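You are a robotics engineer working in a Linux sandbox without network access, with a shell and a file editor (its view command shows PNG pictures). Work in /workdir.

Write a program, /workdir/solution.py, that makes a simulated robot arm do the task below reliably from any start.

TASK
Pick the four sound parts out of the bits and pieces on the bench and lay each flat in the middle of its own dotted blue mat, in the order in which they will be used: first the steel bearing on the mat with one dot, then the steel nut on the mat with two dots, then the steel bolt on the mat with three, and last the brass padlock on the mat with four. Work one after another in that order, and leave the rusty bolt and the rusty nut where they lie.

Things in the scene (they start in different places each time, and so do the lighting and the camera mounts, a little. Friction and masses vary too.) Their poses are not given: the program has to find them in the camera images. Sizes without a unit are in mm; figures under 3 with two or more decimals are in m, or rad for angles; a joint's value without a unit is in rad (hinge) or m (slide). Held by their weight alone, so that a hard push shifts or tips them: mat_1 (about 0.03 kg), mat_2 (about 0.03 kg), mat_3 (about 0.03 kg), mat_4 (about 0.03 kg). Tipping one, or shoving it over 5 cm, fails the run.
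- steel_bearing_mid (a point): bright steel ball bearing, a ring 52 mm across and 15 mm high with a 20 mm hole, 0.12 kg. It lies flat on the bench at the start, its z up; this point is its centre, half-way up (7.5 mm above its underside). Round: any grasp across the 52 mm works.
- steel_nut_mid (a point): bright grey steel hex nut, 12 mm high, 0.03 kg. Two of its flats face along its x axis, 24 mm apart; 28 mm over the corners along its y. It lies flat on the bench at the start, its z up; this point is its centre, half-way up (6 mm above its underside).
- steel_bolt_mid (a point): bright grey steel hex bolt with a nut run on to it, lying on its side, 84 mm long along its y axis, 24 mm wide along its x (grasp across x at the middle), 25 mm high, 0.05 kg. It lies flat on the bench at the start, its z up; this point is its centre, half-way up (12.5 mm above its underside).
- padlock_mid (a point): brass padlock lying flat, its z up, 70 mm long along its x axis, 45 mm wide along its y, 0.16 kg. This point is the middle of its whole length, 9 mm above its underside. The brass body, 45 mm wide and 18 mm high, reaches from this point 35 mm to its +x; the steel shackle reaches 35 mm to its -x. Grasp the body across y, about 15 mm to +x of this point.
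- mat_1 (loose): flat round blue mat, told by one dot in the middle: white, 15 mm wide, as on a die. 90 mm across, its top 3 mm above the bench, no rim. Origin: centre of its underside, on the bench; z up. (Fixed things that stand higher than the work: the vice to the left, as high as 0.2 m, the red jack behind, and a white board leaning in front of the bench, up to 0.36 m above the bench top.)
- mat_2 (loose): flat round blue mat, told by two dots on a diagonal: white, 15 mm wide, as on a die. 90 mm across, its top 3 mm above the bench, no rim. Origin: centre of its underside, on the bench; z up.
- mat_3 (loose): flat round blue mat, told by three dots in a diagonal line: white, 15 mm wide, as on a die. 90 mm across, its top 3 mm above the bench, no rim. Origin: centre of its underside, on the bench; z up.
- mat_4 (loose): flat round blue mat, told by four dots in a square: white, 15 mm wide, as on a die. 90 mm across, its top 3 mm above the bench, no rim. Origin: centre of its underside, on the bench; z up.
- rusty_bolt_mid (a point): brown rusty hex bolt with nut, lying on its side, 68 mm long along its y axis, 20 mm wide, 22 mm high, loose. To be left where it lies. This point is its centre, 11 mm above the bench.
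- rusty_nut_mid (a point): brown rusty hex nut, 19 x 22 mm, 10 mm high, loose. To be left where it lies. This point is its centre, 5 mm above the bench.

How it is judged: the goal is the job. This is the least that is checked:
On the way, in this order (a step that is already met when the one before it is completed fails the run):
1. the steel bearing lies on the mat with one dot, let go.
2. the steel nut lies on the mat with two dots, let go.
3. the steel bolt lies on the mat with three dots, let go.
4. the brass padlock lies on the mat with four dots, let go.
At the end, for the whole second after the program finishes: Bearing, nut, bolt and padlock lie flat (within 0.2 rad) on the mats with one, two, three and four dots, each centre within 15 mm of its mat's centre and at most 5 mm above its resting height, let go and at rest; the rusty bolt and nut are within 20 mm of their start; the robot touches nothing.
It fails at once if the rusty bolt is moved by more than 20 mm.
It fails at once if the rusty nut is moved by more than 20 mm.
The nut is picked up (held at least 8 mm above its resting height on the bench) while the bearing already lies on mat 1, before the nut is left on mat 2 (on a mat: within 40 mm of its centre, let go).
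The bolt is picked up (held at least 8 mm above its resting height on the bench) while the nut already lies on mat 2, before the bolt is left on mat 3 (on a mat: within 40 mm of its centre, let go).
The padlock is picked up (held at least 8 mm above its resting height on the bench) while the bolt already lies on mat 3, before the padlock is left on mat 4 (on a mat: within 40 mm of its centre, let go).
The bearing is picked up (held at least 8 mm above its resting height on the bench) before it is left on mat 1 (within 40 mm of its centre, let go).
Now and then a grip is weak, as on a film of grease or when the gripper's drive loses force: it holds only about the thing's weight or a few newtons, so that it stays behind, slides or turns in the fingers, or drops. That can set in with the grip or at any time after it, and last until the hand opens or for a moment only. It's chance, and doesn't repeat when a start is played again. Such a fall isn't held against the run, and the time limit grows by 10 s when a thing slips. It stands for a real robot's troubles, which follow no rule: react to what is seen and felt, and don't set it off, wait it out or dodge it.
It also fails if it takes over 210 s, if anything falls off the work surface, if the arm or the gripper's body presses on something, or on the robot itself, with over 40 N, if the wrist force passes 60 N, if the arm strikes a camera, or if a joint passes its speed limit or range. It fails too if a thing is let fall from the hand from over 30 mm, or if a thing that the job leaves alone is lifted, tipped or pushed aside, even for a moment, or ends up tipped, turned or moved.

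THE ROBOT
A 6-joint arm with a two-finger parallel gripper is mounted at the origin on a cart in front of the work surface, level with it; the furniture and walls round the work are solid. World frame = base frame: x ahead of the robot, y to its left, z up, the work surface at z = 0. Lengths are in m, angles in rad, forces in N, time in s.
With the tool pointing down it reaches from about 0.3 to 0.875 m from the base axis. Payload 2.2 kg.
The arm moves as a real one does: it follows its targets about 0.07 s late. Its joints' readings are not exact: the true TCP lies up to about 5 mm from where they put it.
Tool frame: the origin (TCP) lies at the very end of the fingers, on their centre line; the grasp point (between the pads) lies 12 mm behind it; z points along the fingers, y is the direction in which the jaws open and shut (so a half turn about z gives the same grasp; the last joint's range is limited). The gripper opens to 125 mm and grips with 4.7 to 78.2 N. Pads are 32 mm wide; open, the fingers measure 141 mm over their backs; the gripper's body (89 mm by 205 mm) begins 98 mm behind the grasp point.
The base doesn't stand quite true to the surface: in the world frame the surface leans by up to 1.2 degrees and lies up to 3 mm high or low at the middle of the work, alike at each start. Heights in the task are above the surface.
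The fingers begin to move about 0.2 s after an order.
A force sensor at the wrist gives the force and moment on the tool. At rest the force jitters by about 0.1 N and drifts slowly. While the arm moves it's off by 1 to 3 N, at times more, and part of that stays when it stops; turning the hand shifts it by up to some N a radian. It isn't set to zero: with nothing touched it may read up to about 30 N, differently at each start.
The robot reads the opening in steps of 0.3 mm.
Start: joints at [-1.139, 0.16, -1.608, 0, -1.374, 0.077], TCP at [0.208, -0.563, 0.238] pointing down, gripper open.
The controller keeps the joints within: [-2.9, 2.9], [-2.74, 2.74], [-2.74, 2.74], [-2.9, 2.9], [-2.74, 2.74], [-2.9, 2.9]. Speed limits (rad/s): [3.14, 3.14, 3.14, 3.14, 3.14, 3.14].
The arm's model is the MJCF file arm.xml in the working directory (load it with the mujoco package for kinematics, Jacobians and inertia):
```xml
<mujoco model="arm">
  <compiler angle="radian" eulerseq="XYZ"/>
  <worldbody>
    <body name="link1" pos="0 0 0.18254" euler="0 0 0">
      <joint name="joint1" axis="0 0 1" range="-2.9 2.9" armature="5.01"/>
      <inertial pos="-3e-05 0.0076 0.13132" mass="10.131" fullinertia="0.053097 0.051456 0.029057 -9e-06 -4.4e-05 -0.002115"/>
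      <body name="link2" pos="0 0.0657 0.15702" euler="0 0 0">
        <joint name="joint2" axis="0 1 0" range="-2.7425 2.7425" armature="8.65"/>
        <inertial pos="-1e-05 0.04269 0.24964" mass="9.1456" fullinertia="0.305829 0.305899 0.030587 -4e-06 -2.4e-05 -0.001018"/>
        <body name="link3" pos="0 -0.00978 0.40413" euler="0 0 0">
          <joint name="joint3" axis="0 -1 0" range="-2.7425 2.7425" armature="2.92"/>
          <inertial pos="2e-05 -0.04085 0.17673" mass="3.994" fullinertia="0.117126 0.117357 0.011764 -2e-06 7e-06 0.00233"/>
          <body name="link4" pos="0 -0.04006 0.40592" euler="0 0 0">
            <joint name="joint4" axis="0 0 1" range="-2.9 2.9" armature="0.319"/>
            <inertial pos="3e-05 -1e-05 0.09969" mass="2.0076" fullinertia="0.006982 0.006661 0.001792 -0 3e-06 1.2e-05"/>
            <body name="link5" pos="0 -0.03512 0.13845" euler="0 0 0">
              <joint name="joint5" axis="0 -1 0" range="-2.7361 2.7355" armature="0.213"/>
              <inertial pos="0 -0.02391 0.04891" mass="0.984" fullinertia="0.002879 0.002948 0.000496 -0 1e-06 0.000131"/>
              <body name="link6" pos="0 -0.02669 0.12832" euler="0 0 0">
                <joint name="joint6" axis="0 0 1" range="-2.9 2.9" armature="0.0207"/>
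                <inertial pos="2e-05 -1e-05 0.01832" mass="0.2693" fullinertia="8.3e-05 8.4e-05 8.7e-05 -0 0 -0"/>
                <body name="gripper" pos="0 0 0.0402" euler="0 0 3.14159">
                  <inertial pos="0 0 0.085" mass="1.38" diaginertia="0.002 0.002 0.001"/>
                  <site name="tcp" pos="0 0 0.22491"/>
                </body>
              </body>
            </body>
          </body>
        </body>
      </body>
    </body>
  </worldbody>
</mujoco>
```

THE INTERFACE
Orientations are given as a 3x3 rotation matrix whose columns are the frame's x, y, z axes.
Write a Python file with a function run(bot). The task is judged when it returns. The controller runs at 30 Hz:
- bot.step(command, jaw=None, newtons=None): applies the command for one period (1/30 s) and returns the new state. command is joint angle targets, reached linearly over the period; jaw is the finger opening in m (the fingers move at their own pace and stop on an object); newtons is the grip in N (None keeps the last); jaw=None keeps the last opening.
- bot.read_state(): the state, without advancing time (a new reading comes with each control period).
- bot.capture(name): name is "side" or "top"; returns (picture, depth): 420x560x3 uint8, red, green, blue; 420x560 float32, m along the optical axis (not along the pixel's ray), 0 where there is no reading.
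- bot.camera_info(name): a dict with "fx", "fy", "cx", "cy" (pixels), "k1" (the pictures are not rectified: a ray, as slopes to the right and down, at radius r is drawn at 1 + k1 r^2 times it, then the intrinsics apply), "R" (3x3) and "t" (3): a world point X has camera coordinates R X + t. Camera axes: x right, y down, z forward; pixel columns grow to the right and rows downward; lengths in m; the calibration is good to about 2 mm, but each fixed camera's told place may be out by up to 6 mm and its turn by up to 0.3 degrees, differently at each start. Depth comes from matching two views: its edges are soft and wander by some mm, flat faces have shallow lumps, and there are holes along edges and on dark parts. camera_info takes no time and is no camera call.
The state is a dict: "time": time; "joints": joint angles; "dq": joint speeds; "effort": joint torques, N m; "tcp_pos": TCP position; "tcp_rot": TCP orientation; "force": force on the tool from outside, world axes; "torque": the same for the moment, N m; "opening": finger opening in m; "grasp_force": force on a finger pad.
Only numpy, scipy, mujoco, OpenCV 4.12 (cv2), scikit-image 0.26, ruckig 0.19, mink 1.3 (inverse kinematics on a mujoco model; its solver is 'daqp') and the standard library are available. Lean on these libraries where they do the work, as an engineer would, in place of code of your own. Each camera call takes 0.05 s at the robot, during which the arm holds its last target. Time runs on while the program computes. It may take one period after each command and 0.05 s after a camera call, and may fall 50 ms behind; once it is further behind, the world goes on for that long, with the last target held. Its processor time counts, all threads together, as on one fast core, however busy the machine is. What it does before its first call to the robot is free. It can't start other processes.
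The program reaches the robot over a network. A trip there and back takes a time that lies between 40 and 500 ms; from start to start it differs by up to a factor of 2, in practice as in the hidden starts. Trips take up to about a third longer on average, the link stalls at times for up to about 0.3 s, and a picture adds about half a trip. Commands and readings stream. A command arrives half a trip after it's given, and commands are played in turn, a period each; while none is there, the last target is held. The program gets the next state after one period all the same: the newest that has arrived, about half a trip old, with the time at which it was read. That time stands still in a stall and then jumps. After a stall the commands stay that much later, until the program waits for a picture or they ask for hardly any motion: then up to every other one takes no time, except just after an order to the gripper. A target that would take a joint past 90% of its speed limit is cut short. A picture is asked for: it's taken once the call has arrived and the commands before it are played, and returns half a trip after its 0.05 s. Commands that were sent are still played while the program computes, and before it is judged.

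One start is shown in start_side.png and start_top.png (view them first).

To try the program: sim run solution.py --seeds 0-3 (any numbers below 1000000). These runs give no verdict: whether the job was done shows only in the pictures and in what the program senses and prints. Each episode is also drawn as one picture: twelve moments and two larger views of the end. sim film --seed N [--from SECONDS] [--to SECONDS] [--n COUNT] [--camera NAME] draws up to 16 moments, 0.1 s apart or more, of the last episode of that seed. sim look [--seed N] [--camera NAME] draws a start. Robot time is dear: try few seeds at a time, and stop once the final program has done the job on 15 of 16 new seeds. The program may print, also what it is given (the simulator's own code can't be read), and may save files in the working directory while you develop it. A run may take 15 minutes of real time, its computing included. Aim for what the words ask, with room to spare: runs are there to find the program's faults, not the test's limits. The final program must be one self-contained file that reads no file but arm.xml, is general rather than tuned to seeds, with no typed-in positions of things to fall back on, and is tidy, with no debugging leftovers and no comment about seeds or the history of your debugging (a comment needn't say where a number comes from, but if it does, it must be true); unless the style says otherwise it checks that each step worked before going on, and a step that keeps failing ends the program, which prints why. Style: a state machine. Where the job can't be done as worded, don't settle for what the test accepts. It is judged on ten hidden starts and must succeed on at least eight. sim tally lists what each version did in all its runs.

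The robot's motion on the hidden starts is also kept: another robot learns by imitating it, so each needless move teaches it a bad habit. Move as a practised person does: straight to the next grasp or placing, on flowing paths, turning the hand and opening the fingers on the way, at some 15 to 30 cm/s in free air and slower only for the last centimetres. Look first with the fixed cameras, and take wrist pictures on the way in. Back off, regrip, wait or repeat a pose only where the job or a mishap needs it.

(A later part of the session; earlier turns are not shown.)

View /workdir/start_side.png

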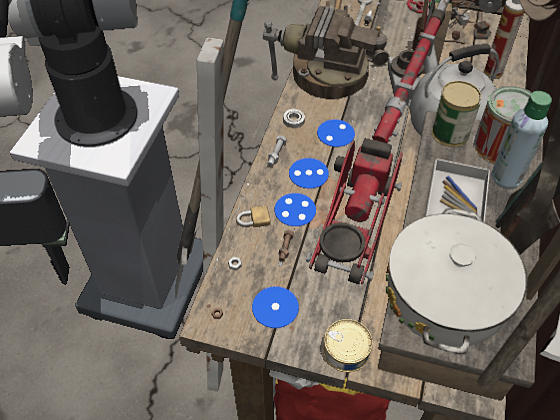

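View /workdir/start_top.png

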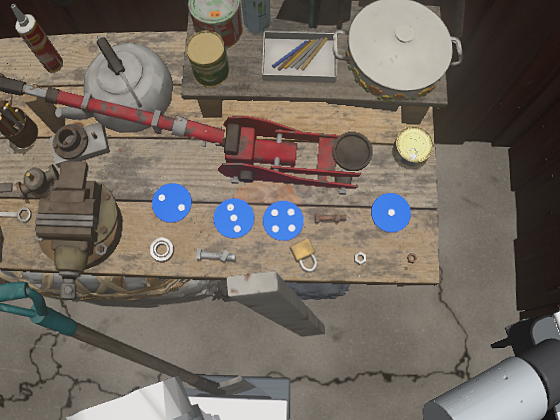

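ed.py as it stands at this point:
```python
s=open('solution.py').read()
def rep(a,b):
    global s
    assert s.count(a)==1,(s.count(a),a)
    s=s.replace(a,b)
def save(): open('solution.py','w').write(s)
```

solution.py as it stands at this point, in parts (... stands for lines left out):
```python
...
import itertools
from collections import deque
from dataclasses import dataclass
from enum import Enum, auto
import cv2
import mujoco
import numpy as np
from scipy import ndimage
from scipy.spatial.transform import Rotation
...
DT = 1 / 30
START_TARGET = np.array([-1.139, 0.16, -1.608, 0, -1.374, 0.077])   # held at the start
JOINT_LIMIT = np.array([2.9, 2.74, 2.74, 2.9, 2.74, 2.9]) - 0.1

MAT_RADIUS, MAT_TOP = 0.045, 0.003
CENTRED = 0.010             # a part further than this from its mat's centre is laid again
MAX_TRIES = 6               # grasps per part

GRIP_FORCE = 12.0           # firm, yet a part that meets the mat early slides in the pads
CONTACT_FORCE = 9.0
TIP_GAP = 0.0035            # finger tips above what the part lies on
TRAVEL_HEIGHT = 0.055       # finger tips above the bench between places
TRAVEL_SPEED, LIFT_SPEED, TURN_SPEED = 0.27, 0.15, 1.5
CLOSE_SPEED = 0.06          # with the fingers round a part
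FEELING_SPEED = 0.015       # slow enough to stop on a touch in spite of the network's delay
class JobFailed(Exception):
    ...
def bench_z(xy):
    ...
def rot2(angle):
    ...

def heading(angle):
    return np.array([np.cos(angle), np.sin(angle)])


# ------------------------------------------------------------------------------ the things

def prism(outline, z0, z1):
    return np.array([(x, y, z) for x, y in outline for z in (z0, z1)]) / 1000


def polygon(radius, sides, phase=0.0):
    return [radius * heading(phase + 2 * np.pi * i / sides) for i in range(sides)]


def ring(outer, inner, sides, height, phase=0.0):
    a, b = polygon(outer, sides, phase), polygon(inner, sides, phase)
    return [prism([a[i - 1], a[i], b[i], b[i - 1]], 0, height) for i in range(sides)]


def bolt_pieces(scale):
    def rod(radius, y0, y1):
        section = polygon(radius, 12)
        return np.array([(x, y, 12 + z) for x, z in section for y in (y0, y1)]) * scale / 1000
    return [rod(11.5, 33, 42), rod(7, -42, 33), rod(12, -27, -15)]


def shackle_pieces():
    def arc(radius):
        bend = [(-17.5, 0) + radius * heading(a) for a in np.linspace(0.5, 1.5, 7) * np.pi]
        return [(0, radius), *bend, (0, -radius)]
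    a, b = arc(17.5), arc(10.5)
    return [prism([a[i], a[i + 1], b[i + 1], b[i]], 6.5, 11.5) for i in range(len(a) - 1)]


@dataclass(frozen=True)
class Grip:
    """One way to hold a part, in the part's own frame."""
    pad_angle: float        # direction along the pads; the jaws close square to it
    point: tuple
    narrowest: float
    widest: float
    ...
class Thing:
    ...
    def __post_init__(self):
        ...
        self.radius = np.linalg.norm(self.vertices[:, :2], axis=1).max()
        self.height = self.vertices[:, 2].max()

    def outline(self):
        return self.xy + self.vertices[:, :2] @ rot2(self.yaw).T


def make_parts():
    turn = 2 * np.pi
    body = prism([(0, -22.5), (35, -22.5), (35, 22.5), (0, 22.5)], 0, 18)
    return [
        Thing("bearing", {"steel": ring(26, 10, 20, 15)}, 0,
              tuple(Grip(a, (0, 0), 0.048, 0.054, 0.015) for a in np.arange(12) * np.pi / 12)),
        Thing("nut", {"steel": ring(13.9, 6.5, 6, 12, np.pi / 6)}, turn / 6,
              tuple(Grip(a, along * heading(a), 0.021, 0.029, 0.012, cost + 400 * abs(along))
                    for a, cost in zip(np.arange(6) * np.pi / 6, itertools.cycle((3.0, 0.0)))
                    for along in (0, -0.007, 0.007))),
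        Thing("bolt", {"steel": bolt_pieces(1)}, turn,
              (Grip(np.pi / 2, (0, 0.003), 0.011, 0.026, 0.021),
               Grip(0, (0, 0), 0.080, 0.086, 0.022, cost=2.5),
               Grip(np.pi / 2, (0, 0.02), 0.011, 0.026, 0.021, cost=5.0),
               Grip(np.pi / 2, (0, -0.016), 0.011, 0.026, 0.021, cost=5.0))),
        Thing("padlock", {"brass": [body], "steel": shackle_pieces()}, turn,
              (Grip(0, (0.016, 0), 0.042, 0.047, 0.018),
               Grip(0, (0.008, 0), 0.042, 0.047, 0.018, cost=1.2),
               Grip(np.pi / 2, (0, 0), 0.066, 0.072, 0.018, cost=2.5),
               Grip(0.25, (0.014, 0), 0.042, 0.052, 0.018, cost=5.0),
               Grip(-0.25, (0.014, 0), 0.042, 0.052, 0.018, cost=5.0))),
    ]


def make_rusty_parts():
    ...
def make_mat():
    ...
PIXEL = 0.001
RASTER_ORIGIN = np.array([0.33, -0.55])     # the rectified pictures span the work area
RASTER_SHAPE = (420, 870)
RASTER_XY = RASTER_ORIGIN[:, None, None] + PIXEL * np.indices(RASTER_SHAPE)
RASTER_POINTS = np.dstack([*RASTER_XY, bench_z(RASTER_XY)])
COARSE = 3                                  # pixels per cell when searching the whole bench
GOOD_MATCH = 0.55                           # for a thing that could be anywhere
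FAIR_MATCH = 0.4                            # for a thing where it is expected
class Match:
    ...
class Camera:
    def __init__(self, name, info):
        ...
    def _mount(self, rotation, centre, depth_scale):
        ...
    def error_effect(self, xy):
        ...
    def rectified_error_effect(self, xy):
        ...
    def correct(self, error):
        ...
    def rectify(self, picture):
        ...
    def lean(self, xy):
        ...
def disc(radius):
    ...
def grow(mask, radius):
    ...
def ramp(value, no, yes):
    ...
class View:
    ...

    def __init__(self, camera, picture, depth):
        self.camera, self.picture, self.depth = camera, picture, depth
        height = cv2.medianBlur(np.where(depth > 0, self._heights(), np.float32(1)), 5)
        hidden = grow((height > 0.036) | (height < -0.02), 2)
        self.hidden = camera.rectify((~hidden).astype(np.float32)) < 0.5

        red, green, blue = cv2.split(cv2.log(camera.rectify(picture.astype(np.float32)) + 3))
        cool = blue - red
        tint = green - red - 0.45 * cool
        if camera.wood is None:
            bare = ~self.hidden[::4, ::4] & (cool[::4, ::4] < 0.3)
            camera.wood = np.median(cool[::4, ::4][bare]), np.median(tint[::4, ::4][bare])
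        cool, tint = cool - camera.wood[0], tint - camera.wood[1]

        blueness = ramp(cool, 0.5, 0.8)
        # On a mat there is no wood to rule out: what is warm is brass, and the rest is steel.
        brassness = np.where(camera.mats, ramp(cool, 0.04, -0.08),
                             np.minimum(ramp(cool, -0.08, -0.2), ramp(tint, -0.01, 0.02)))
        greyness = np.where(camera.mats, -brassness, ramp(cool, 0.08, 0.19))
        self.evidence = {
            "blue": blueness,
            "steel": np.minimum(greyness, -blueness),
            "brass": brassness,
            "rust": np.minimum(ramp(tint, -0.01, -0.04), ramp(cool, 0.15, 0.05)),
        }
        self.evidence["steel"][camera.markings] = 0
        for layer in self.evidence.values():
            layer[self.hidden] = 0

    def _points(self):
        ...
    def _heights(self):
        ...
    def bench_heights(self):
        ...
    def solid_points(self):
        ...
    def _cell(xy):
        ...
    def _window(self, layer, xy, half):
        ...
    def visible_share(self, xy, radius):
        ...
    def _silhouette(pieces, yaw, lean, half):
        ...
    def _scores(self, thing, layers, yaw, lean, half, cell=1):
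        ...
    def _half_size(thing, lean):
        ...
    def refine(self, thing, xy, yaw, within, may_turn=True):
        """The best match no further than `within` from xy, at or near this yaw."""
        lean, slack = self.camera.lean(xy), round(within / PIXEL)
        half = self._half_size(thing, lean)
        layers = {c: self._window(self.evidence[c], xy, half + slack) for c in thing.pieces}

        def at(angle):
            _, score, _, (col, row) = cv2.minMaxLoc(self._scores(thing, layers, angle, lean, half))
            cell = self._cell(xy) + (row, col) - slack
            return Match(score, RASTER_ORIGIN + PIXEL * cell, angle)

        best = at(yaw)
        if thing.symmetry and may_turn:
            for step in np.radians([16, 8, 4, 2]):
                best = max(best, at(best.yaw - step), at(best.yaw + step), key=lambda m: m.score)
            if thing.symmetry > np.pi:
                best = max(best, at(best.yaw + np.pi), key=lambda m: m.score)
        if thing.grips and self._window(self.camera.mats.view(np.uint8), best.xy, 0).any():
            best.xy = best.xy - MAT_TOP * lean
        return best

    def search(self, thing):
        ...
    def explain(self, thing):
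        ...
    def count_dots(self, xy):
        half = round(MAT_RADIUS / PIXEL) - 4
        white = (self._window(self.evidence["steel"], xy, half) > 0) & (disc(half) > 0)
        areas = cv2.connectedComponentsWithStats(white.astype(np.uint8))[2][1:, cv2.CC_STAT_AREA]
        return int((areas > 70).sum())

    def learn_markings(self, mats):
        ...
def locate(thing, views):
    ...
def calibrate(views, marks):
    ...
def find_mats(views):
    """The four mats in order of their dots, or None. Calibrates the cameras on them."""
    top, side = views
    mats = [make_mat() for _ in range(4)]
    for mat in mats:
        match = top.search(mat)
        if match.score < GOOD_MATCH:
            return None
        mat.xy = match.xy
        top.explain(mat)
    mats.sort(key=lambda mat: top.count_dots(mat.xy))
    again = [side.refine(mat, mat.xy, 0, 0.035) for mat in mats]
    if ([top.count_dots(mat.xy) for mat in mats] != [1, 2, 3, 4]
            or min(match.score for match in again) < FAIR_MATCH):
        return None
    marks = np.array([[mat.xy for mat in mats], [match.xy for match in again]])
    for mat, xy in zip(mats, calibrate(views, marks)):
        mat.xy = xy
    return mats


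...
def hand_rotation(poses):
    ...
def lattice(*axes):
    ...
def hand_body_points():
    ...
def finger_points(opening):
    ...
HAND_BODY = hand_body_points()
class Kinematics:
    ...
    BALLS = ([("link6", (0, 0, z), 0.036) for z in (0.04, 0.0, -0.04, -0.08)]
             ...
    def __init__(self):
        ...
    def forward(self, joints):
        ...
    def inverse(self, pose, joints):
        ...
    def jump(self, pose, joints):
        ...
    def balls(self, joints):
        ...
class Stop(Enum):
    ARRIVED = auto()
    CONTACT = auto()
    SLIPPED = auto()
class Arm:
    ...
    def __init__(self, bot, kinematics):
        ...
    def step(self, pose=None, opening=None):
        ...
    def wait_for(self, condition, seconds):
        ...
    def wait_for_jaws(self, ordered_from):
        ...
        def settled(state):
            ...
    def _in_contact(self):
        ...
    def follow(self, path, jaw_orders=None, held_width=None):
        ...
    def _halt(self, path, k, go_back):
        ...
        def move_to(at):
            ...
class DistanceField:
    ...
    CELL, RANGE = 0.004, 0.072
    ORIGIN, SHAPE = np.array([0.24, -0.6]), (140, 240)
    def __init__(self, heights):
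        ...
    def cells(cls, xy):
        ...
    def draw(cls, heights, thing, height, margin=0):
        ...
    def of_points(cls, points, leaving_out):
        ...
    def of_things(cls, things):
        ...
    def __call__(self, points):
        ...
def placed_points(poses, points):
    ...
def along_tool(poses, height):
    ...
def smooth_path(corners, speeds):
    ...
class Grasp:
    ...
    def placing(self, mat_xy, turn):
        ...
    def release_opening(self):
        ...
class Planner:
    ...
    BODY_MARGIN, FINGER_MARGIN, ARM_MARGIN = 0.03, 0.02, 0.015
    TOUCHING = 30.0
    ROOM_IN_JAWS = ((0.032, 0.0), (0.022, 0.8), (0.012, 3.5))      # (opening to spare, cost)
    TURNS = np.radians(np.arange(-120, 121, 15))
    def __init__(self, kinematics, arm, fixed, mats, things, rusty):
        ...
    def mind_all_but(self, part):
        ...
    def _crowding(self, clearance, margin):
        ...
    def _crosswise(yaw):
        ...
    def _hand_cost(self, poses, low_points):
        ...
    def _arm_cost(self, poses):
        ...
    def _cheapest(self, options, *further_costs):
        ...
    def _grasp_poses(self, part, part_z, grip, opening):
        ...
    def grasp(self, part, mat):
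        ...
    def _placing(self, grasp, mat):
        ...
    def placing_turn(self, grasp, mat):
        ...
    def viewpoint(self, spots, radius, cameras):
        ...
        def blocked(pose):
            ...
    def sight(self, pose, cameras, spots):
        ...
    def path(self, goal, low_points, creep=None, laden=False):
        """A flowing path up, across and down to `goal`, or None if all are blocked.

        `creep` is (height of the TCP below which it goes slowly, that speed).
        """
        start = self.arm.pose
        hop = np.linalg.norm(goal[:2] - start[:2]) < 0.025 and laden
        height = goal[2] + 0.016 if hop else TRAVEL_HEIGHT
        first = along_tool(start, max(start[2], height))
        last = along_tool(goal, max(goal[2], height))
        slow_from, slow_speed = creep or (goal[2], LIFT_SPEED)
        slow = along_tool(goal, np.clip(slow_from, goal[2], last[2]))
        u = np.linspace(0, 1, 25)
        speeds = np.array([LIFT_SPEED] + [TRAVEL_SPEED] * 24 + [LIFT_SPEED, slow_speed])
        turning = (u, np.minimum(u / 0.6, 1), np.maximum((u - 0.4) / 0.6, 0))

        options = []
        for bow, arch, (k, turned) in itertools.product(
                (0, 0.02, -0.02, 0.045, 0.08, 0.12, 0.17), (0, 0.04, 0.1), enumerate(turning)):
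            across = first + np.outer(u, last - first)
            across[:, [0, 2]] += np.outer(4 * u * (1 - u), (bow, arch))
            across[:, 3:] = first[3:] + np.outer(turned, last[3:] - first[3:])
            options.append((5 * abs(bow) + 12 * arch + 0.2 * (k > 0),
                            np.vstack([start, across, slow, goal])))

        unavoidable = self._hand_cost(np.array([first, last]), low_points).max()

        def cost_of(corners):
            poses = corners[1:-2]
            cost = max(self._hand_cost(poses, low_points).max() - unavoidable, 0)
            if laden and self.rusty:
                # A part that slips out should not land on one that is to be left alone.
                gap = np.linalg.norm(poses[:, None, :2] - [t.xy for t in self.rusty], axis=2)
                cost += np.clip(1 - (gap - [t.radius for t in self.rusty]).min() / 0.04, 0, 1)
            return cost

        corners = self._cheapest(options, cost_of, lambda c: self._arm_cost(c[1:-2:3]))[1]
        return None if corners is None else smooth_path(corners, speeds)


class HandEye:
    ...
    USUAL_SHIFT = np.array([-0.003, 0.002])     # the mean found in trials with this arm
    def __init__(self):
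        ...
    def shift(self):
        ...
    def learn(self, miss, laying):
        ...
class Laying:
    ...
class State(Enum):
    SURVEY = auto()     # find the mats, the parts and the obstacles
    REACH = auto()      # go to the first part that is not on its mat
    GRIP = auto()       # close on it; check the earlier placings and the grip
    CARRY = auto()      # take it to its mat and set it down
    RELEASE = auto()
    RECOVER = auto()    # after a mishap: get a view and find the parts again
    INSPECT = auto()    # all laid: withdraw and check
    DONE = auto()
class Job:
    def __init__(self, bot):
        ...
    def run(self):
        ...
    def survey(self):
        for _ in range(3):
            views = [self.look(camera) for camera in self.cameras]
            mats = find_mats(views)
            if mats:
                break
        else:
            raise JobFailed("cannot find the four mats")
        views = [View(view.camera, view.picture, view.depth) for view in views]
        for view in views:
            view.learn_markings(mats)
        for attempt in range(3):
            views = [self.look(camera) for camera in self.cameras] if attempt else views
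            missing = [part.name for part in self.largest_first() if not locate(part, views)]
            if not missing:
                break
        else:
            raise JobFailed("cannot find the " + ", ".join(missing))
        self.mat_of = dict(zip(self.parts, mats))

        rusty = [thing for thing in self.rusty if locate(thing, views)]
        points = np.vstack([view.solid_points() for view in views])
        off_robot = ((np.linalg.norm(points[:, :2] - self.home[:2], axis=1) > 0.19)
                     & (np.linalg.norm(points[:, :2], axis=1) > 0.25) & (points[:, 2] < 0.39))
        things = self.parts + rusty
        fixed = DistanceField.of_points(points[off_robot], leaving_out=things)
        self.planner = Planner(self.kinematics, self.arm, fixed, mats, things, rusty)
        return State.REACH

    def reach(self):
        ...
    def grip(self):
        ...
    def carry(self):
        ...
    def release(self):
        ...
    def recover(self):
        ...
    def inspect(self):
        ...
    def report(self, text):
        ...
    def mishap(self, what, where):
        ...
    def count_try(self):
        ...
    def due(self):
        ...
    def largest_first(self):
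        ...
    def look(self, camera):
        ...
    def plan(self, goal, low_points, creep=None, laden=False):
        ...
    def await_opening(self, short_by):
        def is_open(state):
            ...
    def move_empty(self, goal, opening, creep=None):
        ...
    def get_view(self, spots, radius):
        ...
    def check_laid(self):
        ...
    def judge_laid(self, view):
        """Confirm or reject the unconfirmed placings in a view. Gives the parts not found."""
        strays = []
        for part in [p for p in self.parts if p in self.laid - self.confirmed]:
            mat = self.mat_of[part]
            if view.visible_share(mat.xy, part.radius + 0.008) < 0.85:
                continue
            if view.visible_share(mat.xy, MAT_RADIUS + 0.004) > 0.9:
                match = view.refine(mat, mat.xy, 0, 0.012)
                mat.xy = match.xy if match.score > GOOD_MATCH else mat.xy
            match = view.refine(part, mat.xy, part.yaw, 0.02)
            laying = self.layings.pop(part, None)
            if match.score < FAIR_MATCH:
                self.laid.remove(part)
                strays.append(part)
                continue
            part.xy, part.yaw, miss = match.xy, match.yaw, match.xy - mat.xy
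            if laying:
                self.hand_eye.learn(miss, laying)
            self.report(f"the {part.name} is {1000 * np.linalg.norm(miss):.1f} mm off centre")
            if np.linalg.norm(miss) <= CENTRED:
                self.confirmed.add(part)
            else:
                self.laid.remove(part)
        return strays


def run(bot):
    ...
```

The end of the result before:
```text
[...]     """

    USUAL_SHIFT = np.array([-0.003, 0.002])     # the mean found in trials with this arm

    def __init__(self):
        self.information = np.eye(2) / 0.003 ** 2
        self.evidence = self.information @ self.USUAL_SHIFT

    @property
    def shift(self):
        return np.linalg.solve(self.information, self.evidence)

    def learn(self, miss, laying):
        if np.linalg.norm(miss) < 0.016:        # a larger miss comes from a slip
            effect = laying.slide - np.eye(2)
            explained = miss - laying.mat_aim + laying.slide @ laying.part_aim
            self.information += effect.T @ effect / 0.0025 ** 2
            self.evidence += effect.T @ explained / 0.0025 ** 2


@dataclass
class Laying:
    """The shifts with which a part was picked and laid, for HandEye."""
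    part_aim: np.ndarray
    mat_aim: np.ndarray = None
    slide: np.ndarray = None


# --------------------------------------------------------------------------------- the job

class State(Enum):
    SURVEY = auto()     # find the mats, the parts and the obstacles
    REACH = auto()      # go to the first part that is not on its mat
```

```bash
cd /workdir; python - <<'E'
from ed import *
rep("# firm, yet a part that meets the mat early slides in the pads","# ample for the heaviest part, which weighs 1.6 N")
rep('''def prism(outline, z0, z1):
''','''def prism(outline, z0, z1):
    """The vertices, in m, of an upright prism given in mm."""
''')
rep('''def bolt_pieces(scale):
''','''def bolt_pieces(scale):
    """Head, shank and nut of a bolt lying along y."""
''')
rep('''    narrowest: float
''','''    narrowest: float        # the range of finger openings that shows it is held
''')
rep('''def make_parts():
''','''def make_parts():
    """The sound parts in the order of the job. The costlier grips are for cramped places."""
''')
rep('''        red, green, blue = cv2.split''','''        # Log colour ratios relative to the wood: `cool` is blue over red, `tint` excess green.
        red, green, blue = cv2.split''')
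rep('''        white = (self._window(self.evidence["steel"], xy, half) > 0) & (disc(half) > 0)''','''        white = (self._window(self.evidence["blue"], xy, half) < 0) & (disc(half) > 0)''')
rep('''    mats = [make_mat() for _ in range(4)]
    for mat in mats:
        match''','''    mats, dots = [make_mat() for _ in range(4)], {}
    for mat in mats:
        match''')
rep('''        mat.xy = match.xy
        top.explain(mat)
    mats.sort(key=lambda mat: top.count_dots(mat.xy))
''','''        mat.xy, dots[mat] = match.xy, top.count_dots(match.xy)
        top.explain(mat)
    mats.sort(key=dots.get)
''')
rep('''    if ([top.count_dots(mat.xy) for mat in mats] != [1, 2, 3, 4]
            or min(match.score for match in again) < FAIR_MATCH):
''','''    if sorted(dots.values()) != [1, 2, 3, 4] or min(m.score for m in again) < FAIR_MATCH:
''')
rep('''        if thing.grips and self._window(self.camera.mats.view(np.uint8), best.xy, 0).any():
''','''        on_mat = self._window(self.camera.mats.view(np.uint8), best.xy, 0).any()
        if on_mat and thing.name != "mat":
''')
rep('''        u = np.linspace(0, 1, 25)
''','''        # The way across may bow out along x, arch upward, and turn the hand early or late.
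        u = np.linspace(0, 1, 25)
''')
rep('''        hop = np.linalg.norm(goal[:2] - start[:2]) < 0.025 and laden
''','''        hop = laden and np.linalg.norm(goal[:2] - start[:2]) < 0.025    # only re-centring a part
''')
rep('''        off_robot = (''','''        off_robot = (''')
save()
E
cat > marg.py <<'E'
exec(open('cal.py').read().split('ref={}')[0])
rec={}
o=S.View.refine
def r(self,t,xy,yaw,w,may_turn=True):
    m=o(self,t,xy,yaw,w,may_turn); cur[(t.name,self.camera.name)]=(min if t.name=='mat' else max)(cur.get((t.name,self.camera.name),m.score),m.score); return m
S.View.refine=r; W=[]
for s in sets:
    cur={}; d={n+'_info':s[n][0] for n in s}; d.update({n:[s[n][1]] for n in s}); j=S.Job(Bot(d)); j.survey(); W.append([c.wood[0] for c in j.cameras]); assert len(j.planner.rusty)==2
    for k,v in cur.items(): rec.setdefault(k,[]).append(v)
for k,v in rec.items(): print(k,round(min(v),2),round(np.median(v),2))
print(np.min(W,0),np.max(W,0))
E
python marg.py; python -m pyflakes solution.py 2>&1 | head; sim run solution.py --seeds 200-205
```

```text
26
('mat', 'top') 0.84 0.85
('mat', 'side') 0.65 0.74
('bolt', 'top') 0.81 0.86
('bolt', 'side') 0.77 0.85
('padlock', 'top') 0.7 0.82
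('padlock', 'side') 0.64 0.73
('bearing', 'top') 0.73 0.81
('bearing', 'side') 0.59 0.78
('nut', 'top') 0.73 0.82
('nut', 'side') 0.75 0.8
('rusty bolt', 'top') 0.73 0.79
('rusty bolt', 'side') 0.73 0.81
('rusty nut', 'top') 0.64 0.71
('rusty nut', 'side') 0.67 0.73
[-0.34085274 -0.28654385] [-0.23432374 -0.1962614 ]
seed 200: ran (41.43 s, 0.9 s of it while the program computed)
  peaks (forces smoothed over 0.04 s; joint_speed as a share of its limit): {'wrist_N': 6.6, 'joint_speed': 0.42}
  printed:
       8.8 s  laid the bearing
      12.1 s  the bearing is 3.4 mm off centre
      15.3 s  laid the nut
      19.4 s  the nut is 2.3 mm off centre
      23.6 s  laid the bolt
      26.8 s  the bolt is 3.8 mm off centre
      29.5 s  the padlock slipped out
      30.0 s  the nut is 2.3 mm off centre
      37.5 s  laid the padlock
      39.1 s  the padlock is 2.6 mm off centre
      39.1 s  all four parts lie on their mats
seed 201: ran (41.4 s, 0.82 s of it while the program computed)
  peaks (forces smoothed over 0.04 s; joint_speed as a share of its limit): {'wrist_N': 7.19, 'joint_speed': 0.54}
  printed:
       7.6 s  laid the bearing
      13.0 s  laid the nut
      16.9 s  the bearing is 4.0 mm off centre
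      16.9 s  the nut is 2.8 mm off centre
      20.4 s  laid the bolt
      23.9 s  the bolt is 10.3 mm off centre
      30.6 s  laid the bolt
      34.1 s  the bolt is 2.6 mm off centre
      38.0 s  laid the padlock
      39.5 s  the padlock is 1.6 mm off centre
      39.5 s  all four parts lie on their mats
seed 202: ran (31.97 s, 0.69 s of it while the program computed)
  peaks (forces smoothed over 0.04 s; joint_speed as a share of its limit): {'wrist_N': 4.85, 'joint_speed': 0.57}
  printed:
       7.8 s  laid the bearing
      10.2 s  the bearing is 0.6 mm off centre
      13.9 s  laid the nut
      17.3 s  the nut is 1.4 mm off centre
      22.4 s  laid the bolt
      24.9 s  the bolt is 4.6 mm off centre
      28.3 s  laid the padlock
      29.9 s  the padlock is 2.5 mm off centre
      29.9 s  all four parts lie on their mats
seed 203: ran (33.05 s, 0.86 s of it while the program computed)
  peaks (forces smoothed over 0.04 s; joint_speed as a share of its limit): {'wrist_N': 6.62, 'joint_speed': 0.56}
  printed:
       8.9 s  laid the bearing
      11.3 s  the bearing is 5.0 mm off centre
      15.3 s  laid the nut
      17.8 s  the nut is 3.6 mm off centre
      22.1 s  laid the bolt
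      29.3 s  laid the padlock
      31.0 s  the bolt is 1.5 mm off centre
      31.0 s  the padlock is 1.5 mm off centre
      31.0 s  all four parts lie on their mats
seed 204: ran (29.87 s, 0.62 s of it while the program computed)
  peaks (forces smoothed over 0.04 s; joint_speed as a share of its limit): {'wrist_N': 4.22, 'joint_speed': 0.51}
  printed:
       7.8 s  laid the bearing
      10.3 s  the bearing is 4.4 mm off centre
      13.6 s  laid the nut
      16.6 s  the nut is 1.4 mm off centre
      20.4 s  laid the bolt
      22.9 s  the bolt is 2.2 mm off centre
      26.2 s  laid the padlock
      27.8 s  the padlock is 2.2 mm off centre
      27.8 s  all four parts lie on their mats
seed 205: ran (34.06 s, 0.77 s of it while the program computed)
  peaks (forces smoothed over 0.04 s; joint_speed as a share of its limit): {'wrist_N': 4.31, 'joint_speed': 0.46}
  printed:
       8.6 s  laid the bearing
      11.6 s  the bearing is 4.1 mm off centre
      16.1 s  laid the nut
      19.7 s  the nut is 4.4 mm off centre
      23.4 s  laid the bolt
      26.2 s  the bolt is 1.6 mm off centre
      30.3 s  laid the padlock
      31.8 s  the padlock is 1.8 mm off centre
      31.8 s  all four parts lie on their mats
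seed 200 drawn, picture: /workdir/pics/film_44_200.png
seed 201 drawn, picture: /workdir/pics/film_44_201.png
seed 202 drawn, picture: /workdir/pics/film_44_202.png
seed 203 drawn, picture: /workdir/pics/film_44_203.png
seed 204 drawn, picture: /workdir/pics/film_44_204.png
seed 205 drawn, picture: /workdir/pics/film_44_205.png
6 run
```

View /workdir/pics/film_44_201.png

View /workdir/pics/film_44_200.png

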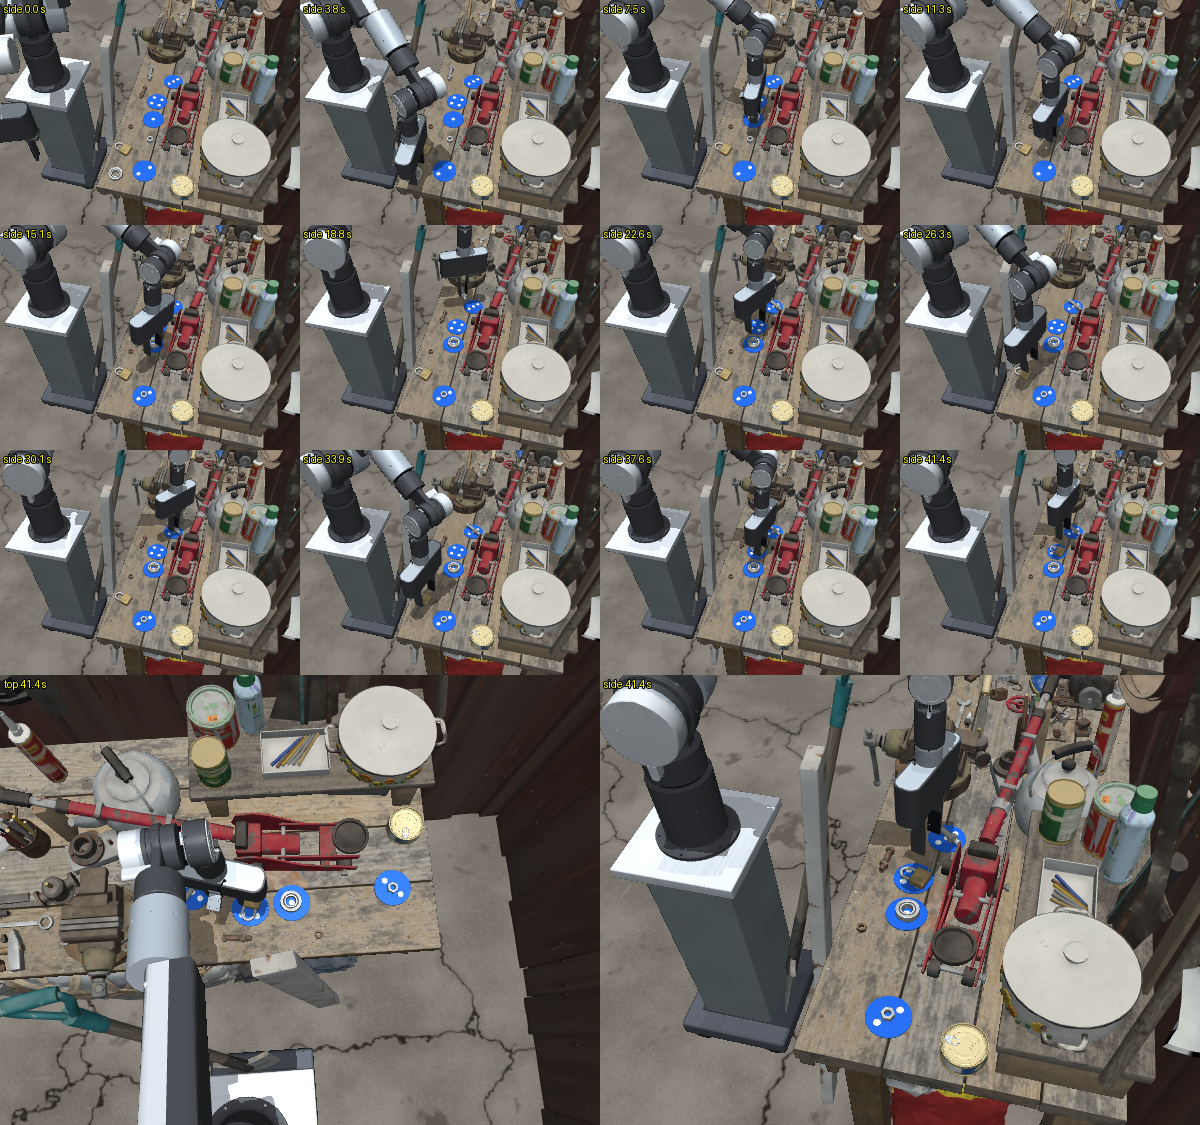

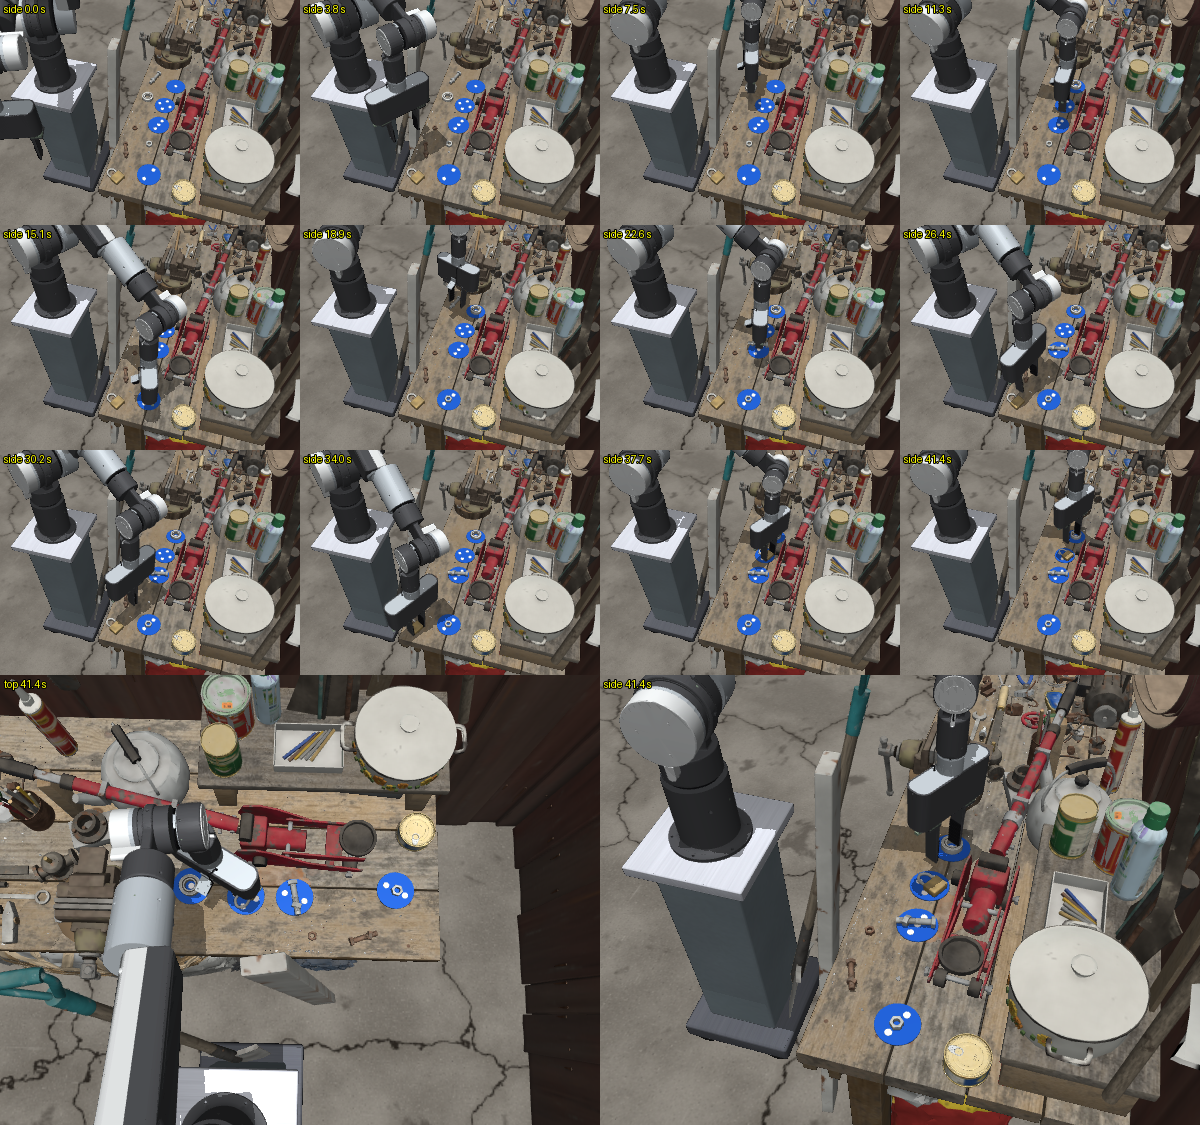

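```bash
cd /workdir; sim run solution.py --seeds 206-210 | grep -v -e 'laid the' -e drawn; sim run solution.py --seeds 211-215 | grep -v -e 'laid the' -e drawn; sim tally; python - <<'E'
import cv2,glob,numpy as np
ims=[]
for s in range(200,216):
    im=cv2.imread(sorted(glob.glob(f'pics/film_*_{s}.png'))[-1]); ims.append(cv2.resize(im[675+100:675+380,780:1050],None,fx=1.5,fy=1.5))
cv2.imwrite('m.png',np.vstack([np.hstack(ims[i:i+4]) for i in range(0,16,4)]))
E
```

View /workdir/m.png

```text
seed 206: ran (29.57 s, 0.63 s of it while the program computed)
  peaks (forces smoothed over 0.04 s; joint_speed as a share of its limit): {'wrist_N': 3.76, 'joint_speed': 0.62}
  printed:
      10.9 s  the bearing is 2.1 mm off centre
      16.4 s  the nut is 1.6 mm off centre
      22.9 s  the bolt is 1.4 mm off centre
      27.7 s  the padlock is 3.5 mm off centre
      27.7 s  all four parts lie on their mats
seed 207: ran (32.08 s, 0.56 s of it while the program computed)
  peaks (forces smoothed over 0.04 s; joint_speed as a share of its limit): {'wrist_N': 8.31, 'joint_speed': 0.53}
  printed:
      10.4 s  the bearing is 1.4 mm off centre
      17.3 s  the nut is 1.5 mm off centre
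      24.8 s  the bolt is 2.3 mm off centre
      30.2 s  the padlock is 0.4 mm off centre
      30.2 s  all four parts lie on their mats
seed 208: ran (31.08 s, 0.82 s of it while the program computed)
  peaks (forces smoothed over 0.04 s; joint_speed as a share of its limit): {'wrist_N': 8.18, 'joint_speed': 0.37}
  printed:
      11.3 s  the bearing is 3.6 mm off centre
      17.7 s  the nut is 5.5 mm off centre
      29.1 s  the bolt is 4.7 mm off centre
      29.1 s  the padlock is 5.7 mm off centre
      29.1 s  all four parts lie on their mats
seed 209: ran (33.57 s, 0.63 s of it while the program computed)
  peaks (forces smoothed over 0.04 s; joint_speed as a share of its limit): {'wrist_N': 5.38, 'joint_speed': 0.63}
  printed:
      11.6 s  the bearing is 5.2 mm off centre
      19.2 s  the nut is 2.3 mm off centre
      26.2 s  the bolt is 1.9 mm off centre
      31.7 s  the padlock is 4.5 mm off centre
      31.7 s  all four parts lie on their mats
seed 210: ran (36.13 s, 0.7 s of it while the program computed)
  peaks (forces smoothed over 0.04 s; joint_speed as a share of its limit): {'wrist_N': 3.37, 'joint_speed': 0.21}
  printed:
       5.8 s  the bearing slipped out
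      21.3 s  the bearing is 1.5 mm off centre
      21.3 s  the nut is 1.3 mm off centre
      27.8 s  the bolt is 1.5 mm off centre
      34.2 s  the padlock is 4.6 mm off centre
      34.2 s  all four parts lie on their mats
5 run
seed 211: ran (52.91 s, 1.68 s of it while the program computed)
  peaks (forces smoothed over 0.04 s; joint_speed as a share of its limit): {'wrist_N': 44.18, 'joint_speed': 0.44}
  printed:
      14.1 s  the bearing is 3.9 mm off centre
      21.7 s  touched something on the way to the bolt
      22.7 s  the bearing is 3.6 mm off centre
      27.1 s  touched something on the way to the bolt
      28.1 s  the bearing is 3.6 mm off centre
      32.4 s  touched something on the way to the bolt
      33.5 s  the bearing is 3.6 mm off centre
      38.1 s  touched something on the way to the bolt
      39.1 s  the bearing is 3.6 mm off centre
      43.6 s  touched something on the way to the bolt
      44.7 s  the bearing is 3.6 mm off centre
      49.0 s  touched something on the way to the bolt
      50.0 s  the bearing is 3.6 mm off centre
    Stopped: the bolt is not on its mat after 6 tries.
seed 212: ran (34.39 s, 0.7 s of it while the program computed)
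  peaks (forces smoothed over 0.04 s; joint_speed as a share of its limit): {'wrist_N': 3.7, 'joint_speed': 0.52}
  printed:
      11.3 s  the bearing is 1.7 mm off centre
      18.5 s  the nut is 2.6 mm off centre
      32.1 s  the bolt is 5.5 mm off centre
      32.1 s  the padlock is 2.2 mm off centre
      32.1 s  all four parts lie on their mats
seed 213: ran (29.9 s, 0.64 s of it while the program computed)
  peaks (forces smoothed over 0.04 s; joint_speed as a share of its limit): {'wrist_N': 3.64, 'joint_speed': 0.48}
  printed:
      11.1 s  the bearing is 1.7 mm off centre
      17.2 s  the nut is 2.9 mm off centre
      23.0 s  the bolt is 1.6 mm off centre
      28.0 s  the padlock is 2.5 mm off centre
      28.0 s  all four parts lie on their mats
seed 214: ran (32.84 s, 0.57 s of it while the program computed)
  peaks (forces smoothed over 0.04 s; joint_speed as a share of its limit): {'wrist_N': 8.96, 'joint_speed': 0.44}
  printed:
      11.1 s  the bearing is 1.6 mm off centre
      25.3 s  the nut is 1.9 mm off centre
      25.3 s  the bolt is 3.7 mm off centre
      30.8 s  the padlock is 1.3 mm off centre
      30.8 s  all four parts lie on their mats
seed 215: ran (35.22 s, 0.54 s of it while the program computed)
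  peaks (forces smoothed over 0.04 s; joint_speed as a share of its limit): {'wrist_N': 3.7, 'joint_speed': 0.46}
  printed:
      10.9 s  the bearing is 5.6 mm off centre
      16.8 s  the nut is 1.4 mm off centre
      23.3 s  the bolt is 4.3 mm off centre
      25.4 s  the padlock slipped out
      33.3 s  the padlock is 2.7 mm off centre
      33.3 s  all four parts lie on their mats
5 run
version 1, probe.py: 4 runs, on seeds 0-3; peak wrist force 1 N, highest fall 0 mm, largest shift of a thing to be left alone 0 mm
version 2, probe2.py: 3 runs, on seeds 0-1,20; peak wrist force 44 N, highest fall 0 mm, largest shift of a thing to be left alone 0 mm
version 3, probe.py: 8 runs, on seeds 6,9,14,17,22-23,25,27; peak wrist force 1 N, highest fall 0 mm, largest shift of a thing to be left alone 0 mm
version 4, dev.py: 2 runs, on seeds 0-1; peak wrist force 14 N, highest fall 0 mm, largest shift of a thing to be left alone 0 mm
version 5, dev.py: 4 runs, on seeds 9,17,20,23; peak wrist force 23 N, highest fall 0 mm, largest shift of a thing to be left alone 0 mm
version 6, dev.py: 6 runs, on seeds 17,23,100-103; peak wrist force 8 N, highest fall 0 mm, largest shift of a thing to be left alone 0 mm
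version 7, dev.py: 6 runs, on seeds 104-109; peak wrist force 21 N, highest fall 0 mm, largest shift of a thing to be left alone 0 mm
version 8, dev.py: 2 runs, on seeds 110-111; peak wrist force 15 N, highest fall 39 mm, largest shift of a thing to be left alone 0 mm
version 9, dev.py: 1 runs, on seeds 112; peak wrist force 19 N, highest fall 20 mm, largest shift of a thing to be left alone 0 mm
version 10, dev.py: 1 runs, on seeds 110; peak wrist force 7 N, highest fall 38 mm, largest shift of a thing to be left alone 0 mm
version 11, dev.py: 1 runs, on seeds 112; peak wrist force 21 N, highest fall 24 mm, largest shift of a thing to be left alone 0 mm
version 12, solution.py as it stands: 16 runs, on seeds 200-215; peak wrist force 44 N, highest fall 7 mm, largest shift of a thing to be left alone 0 mm
```

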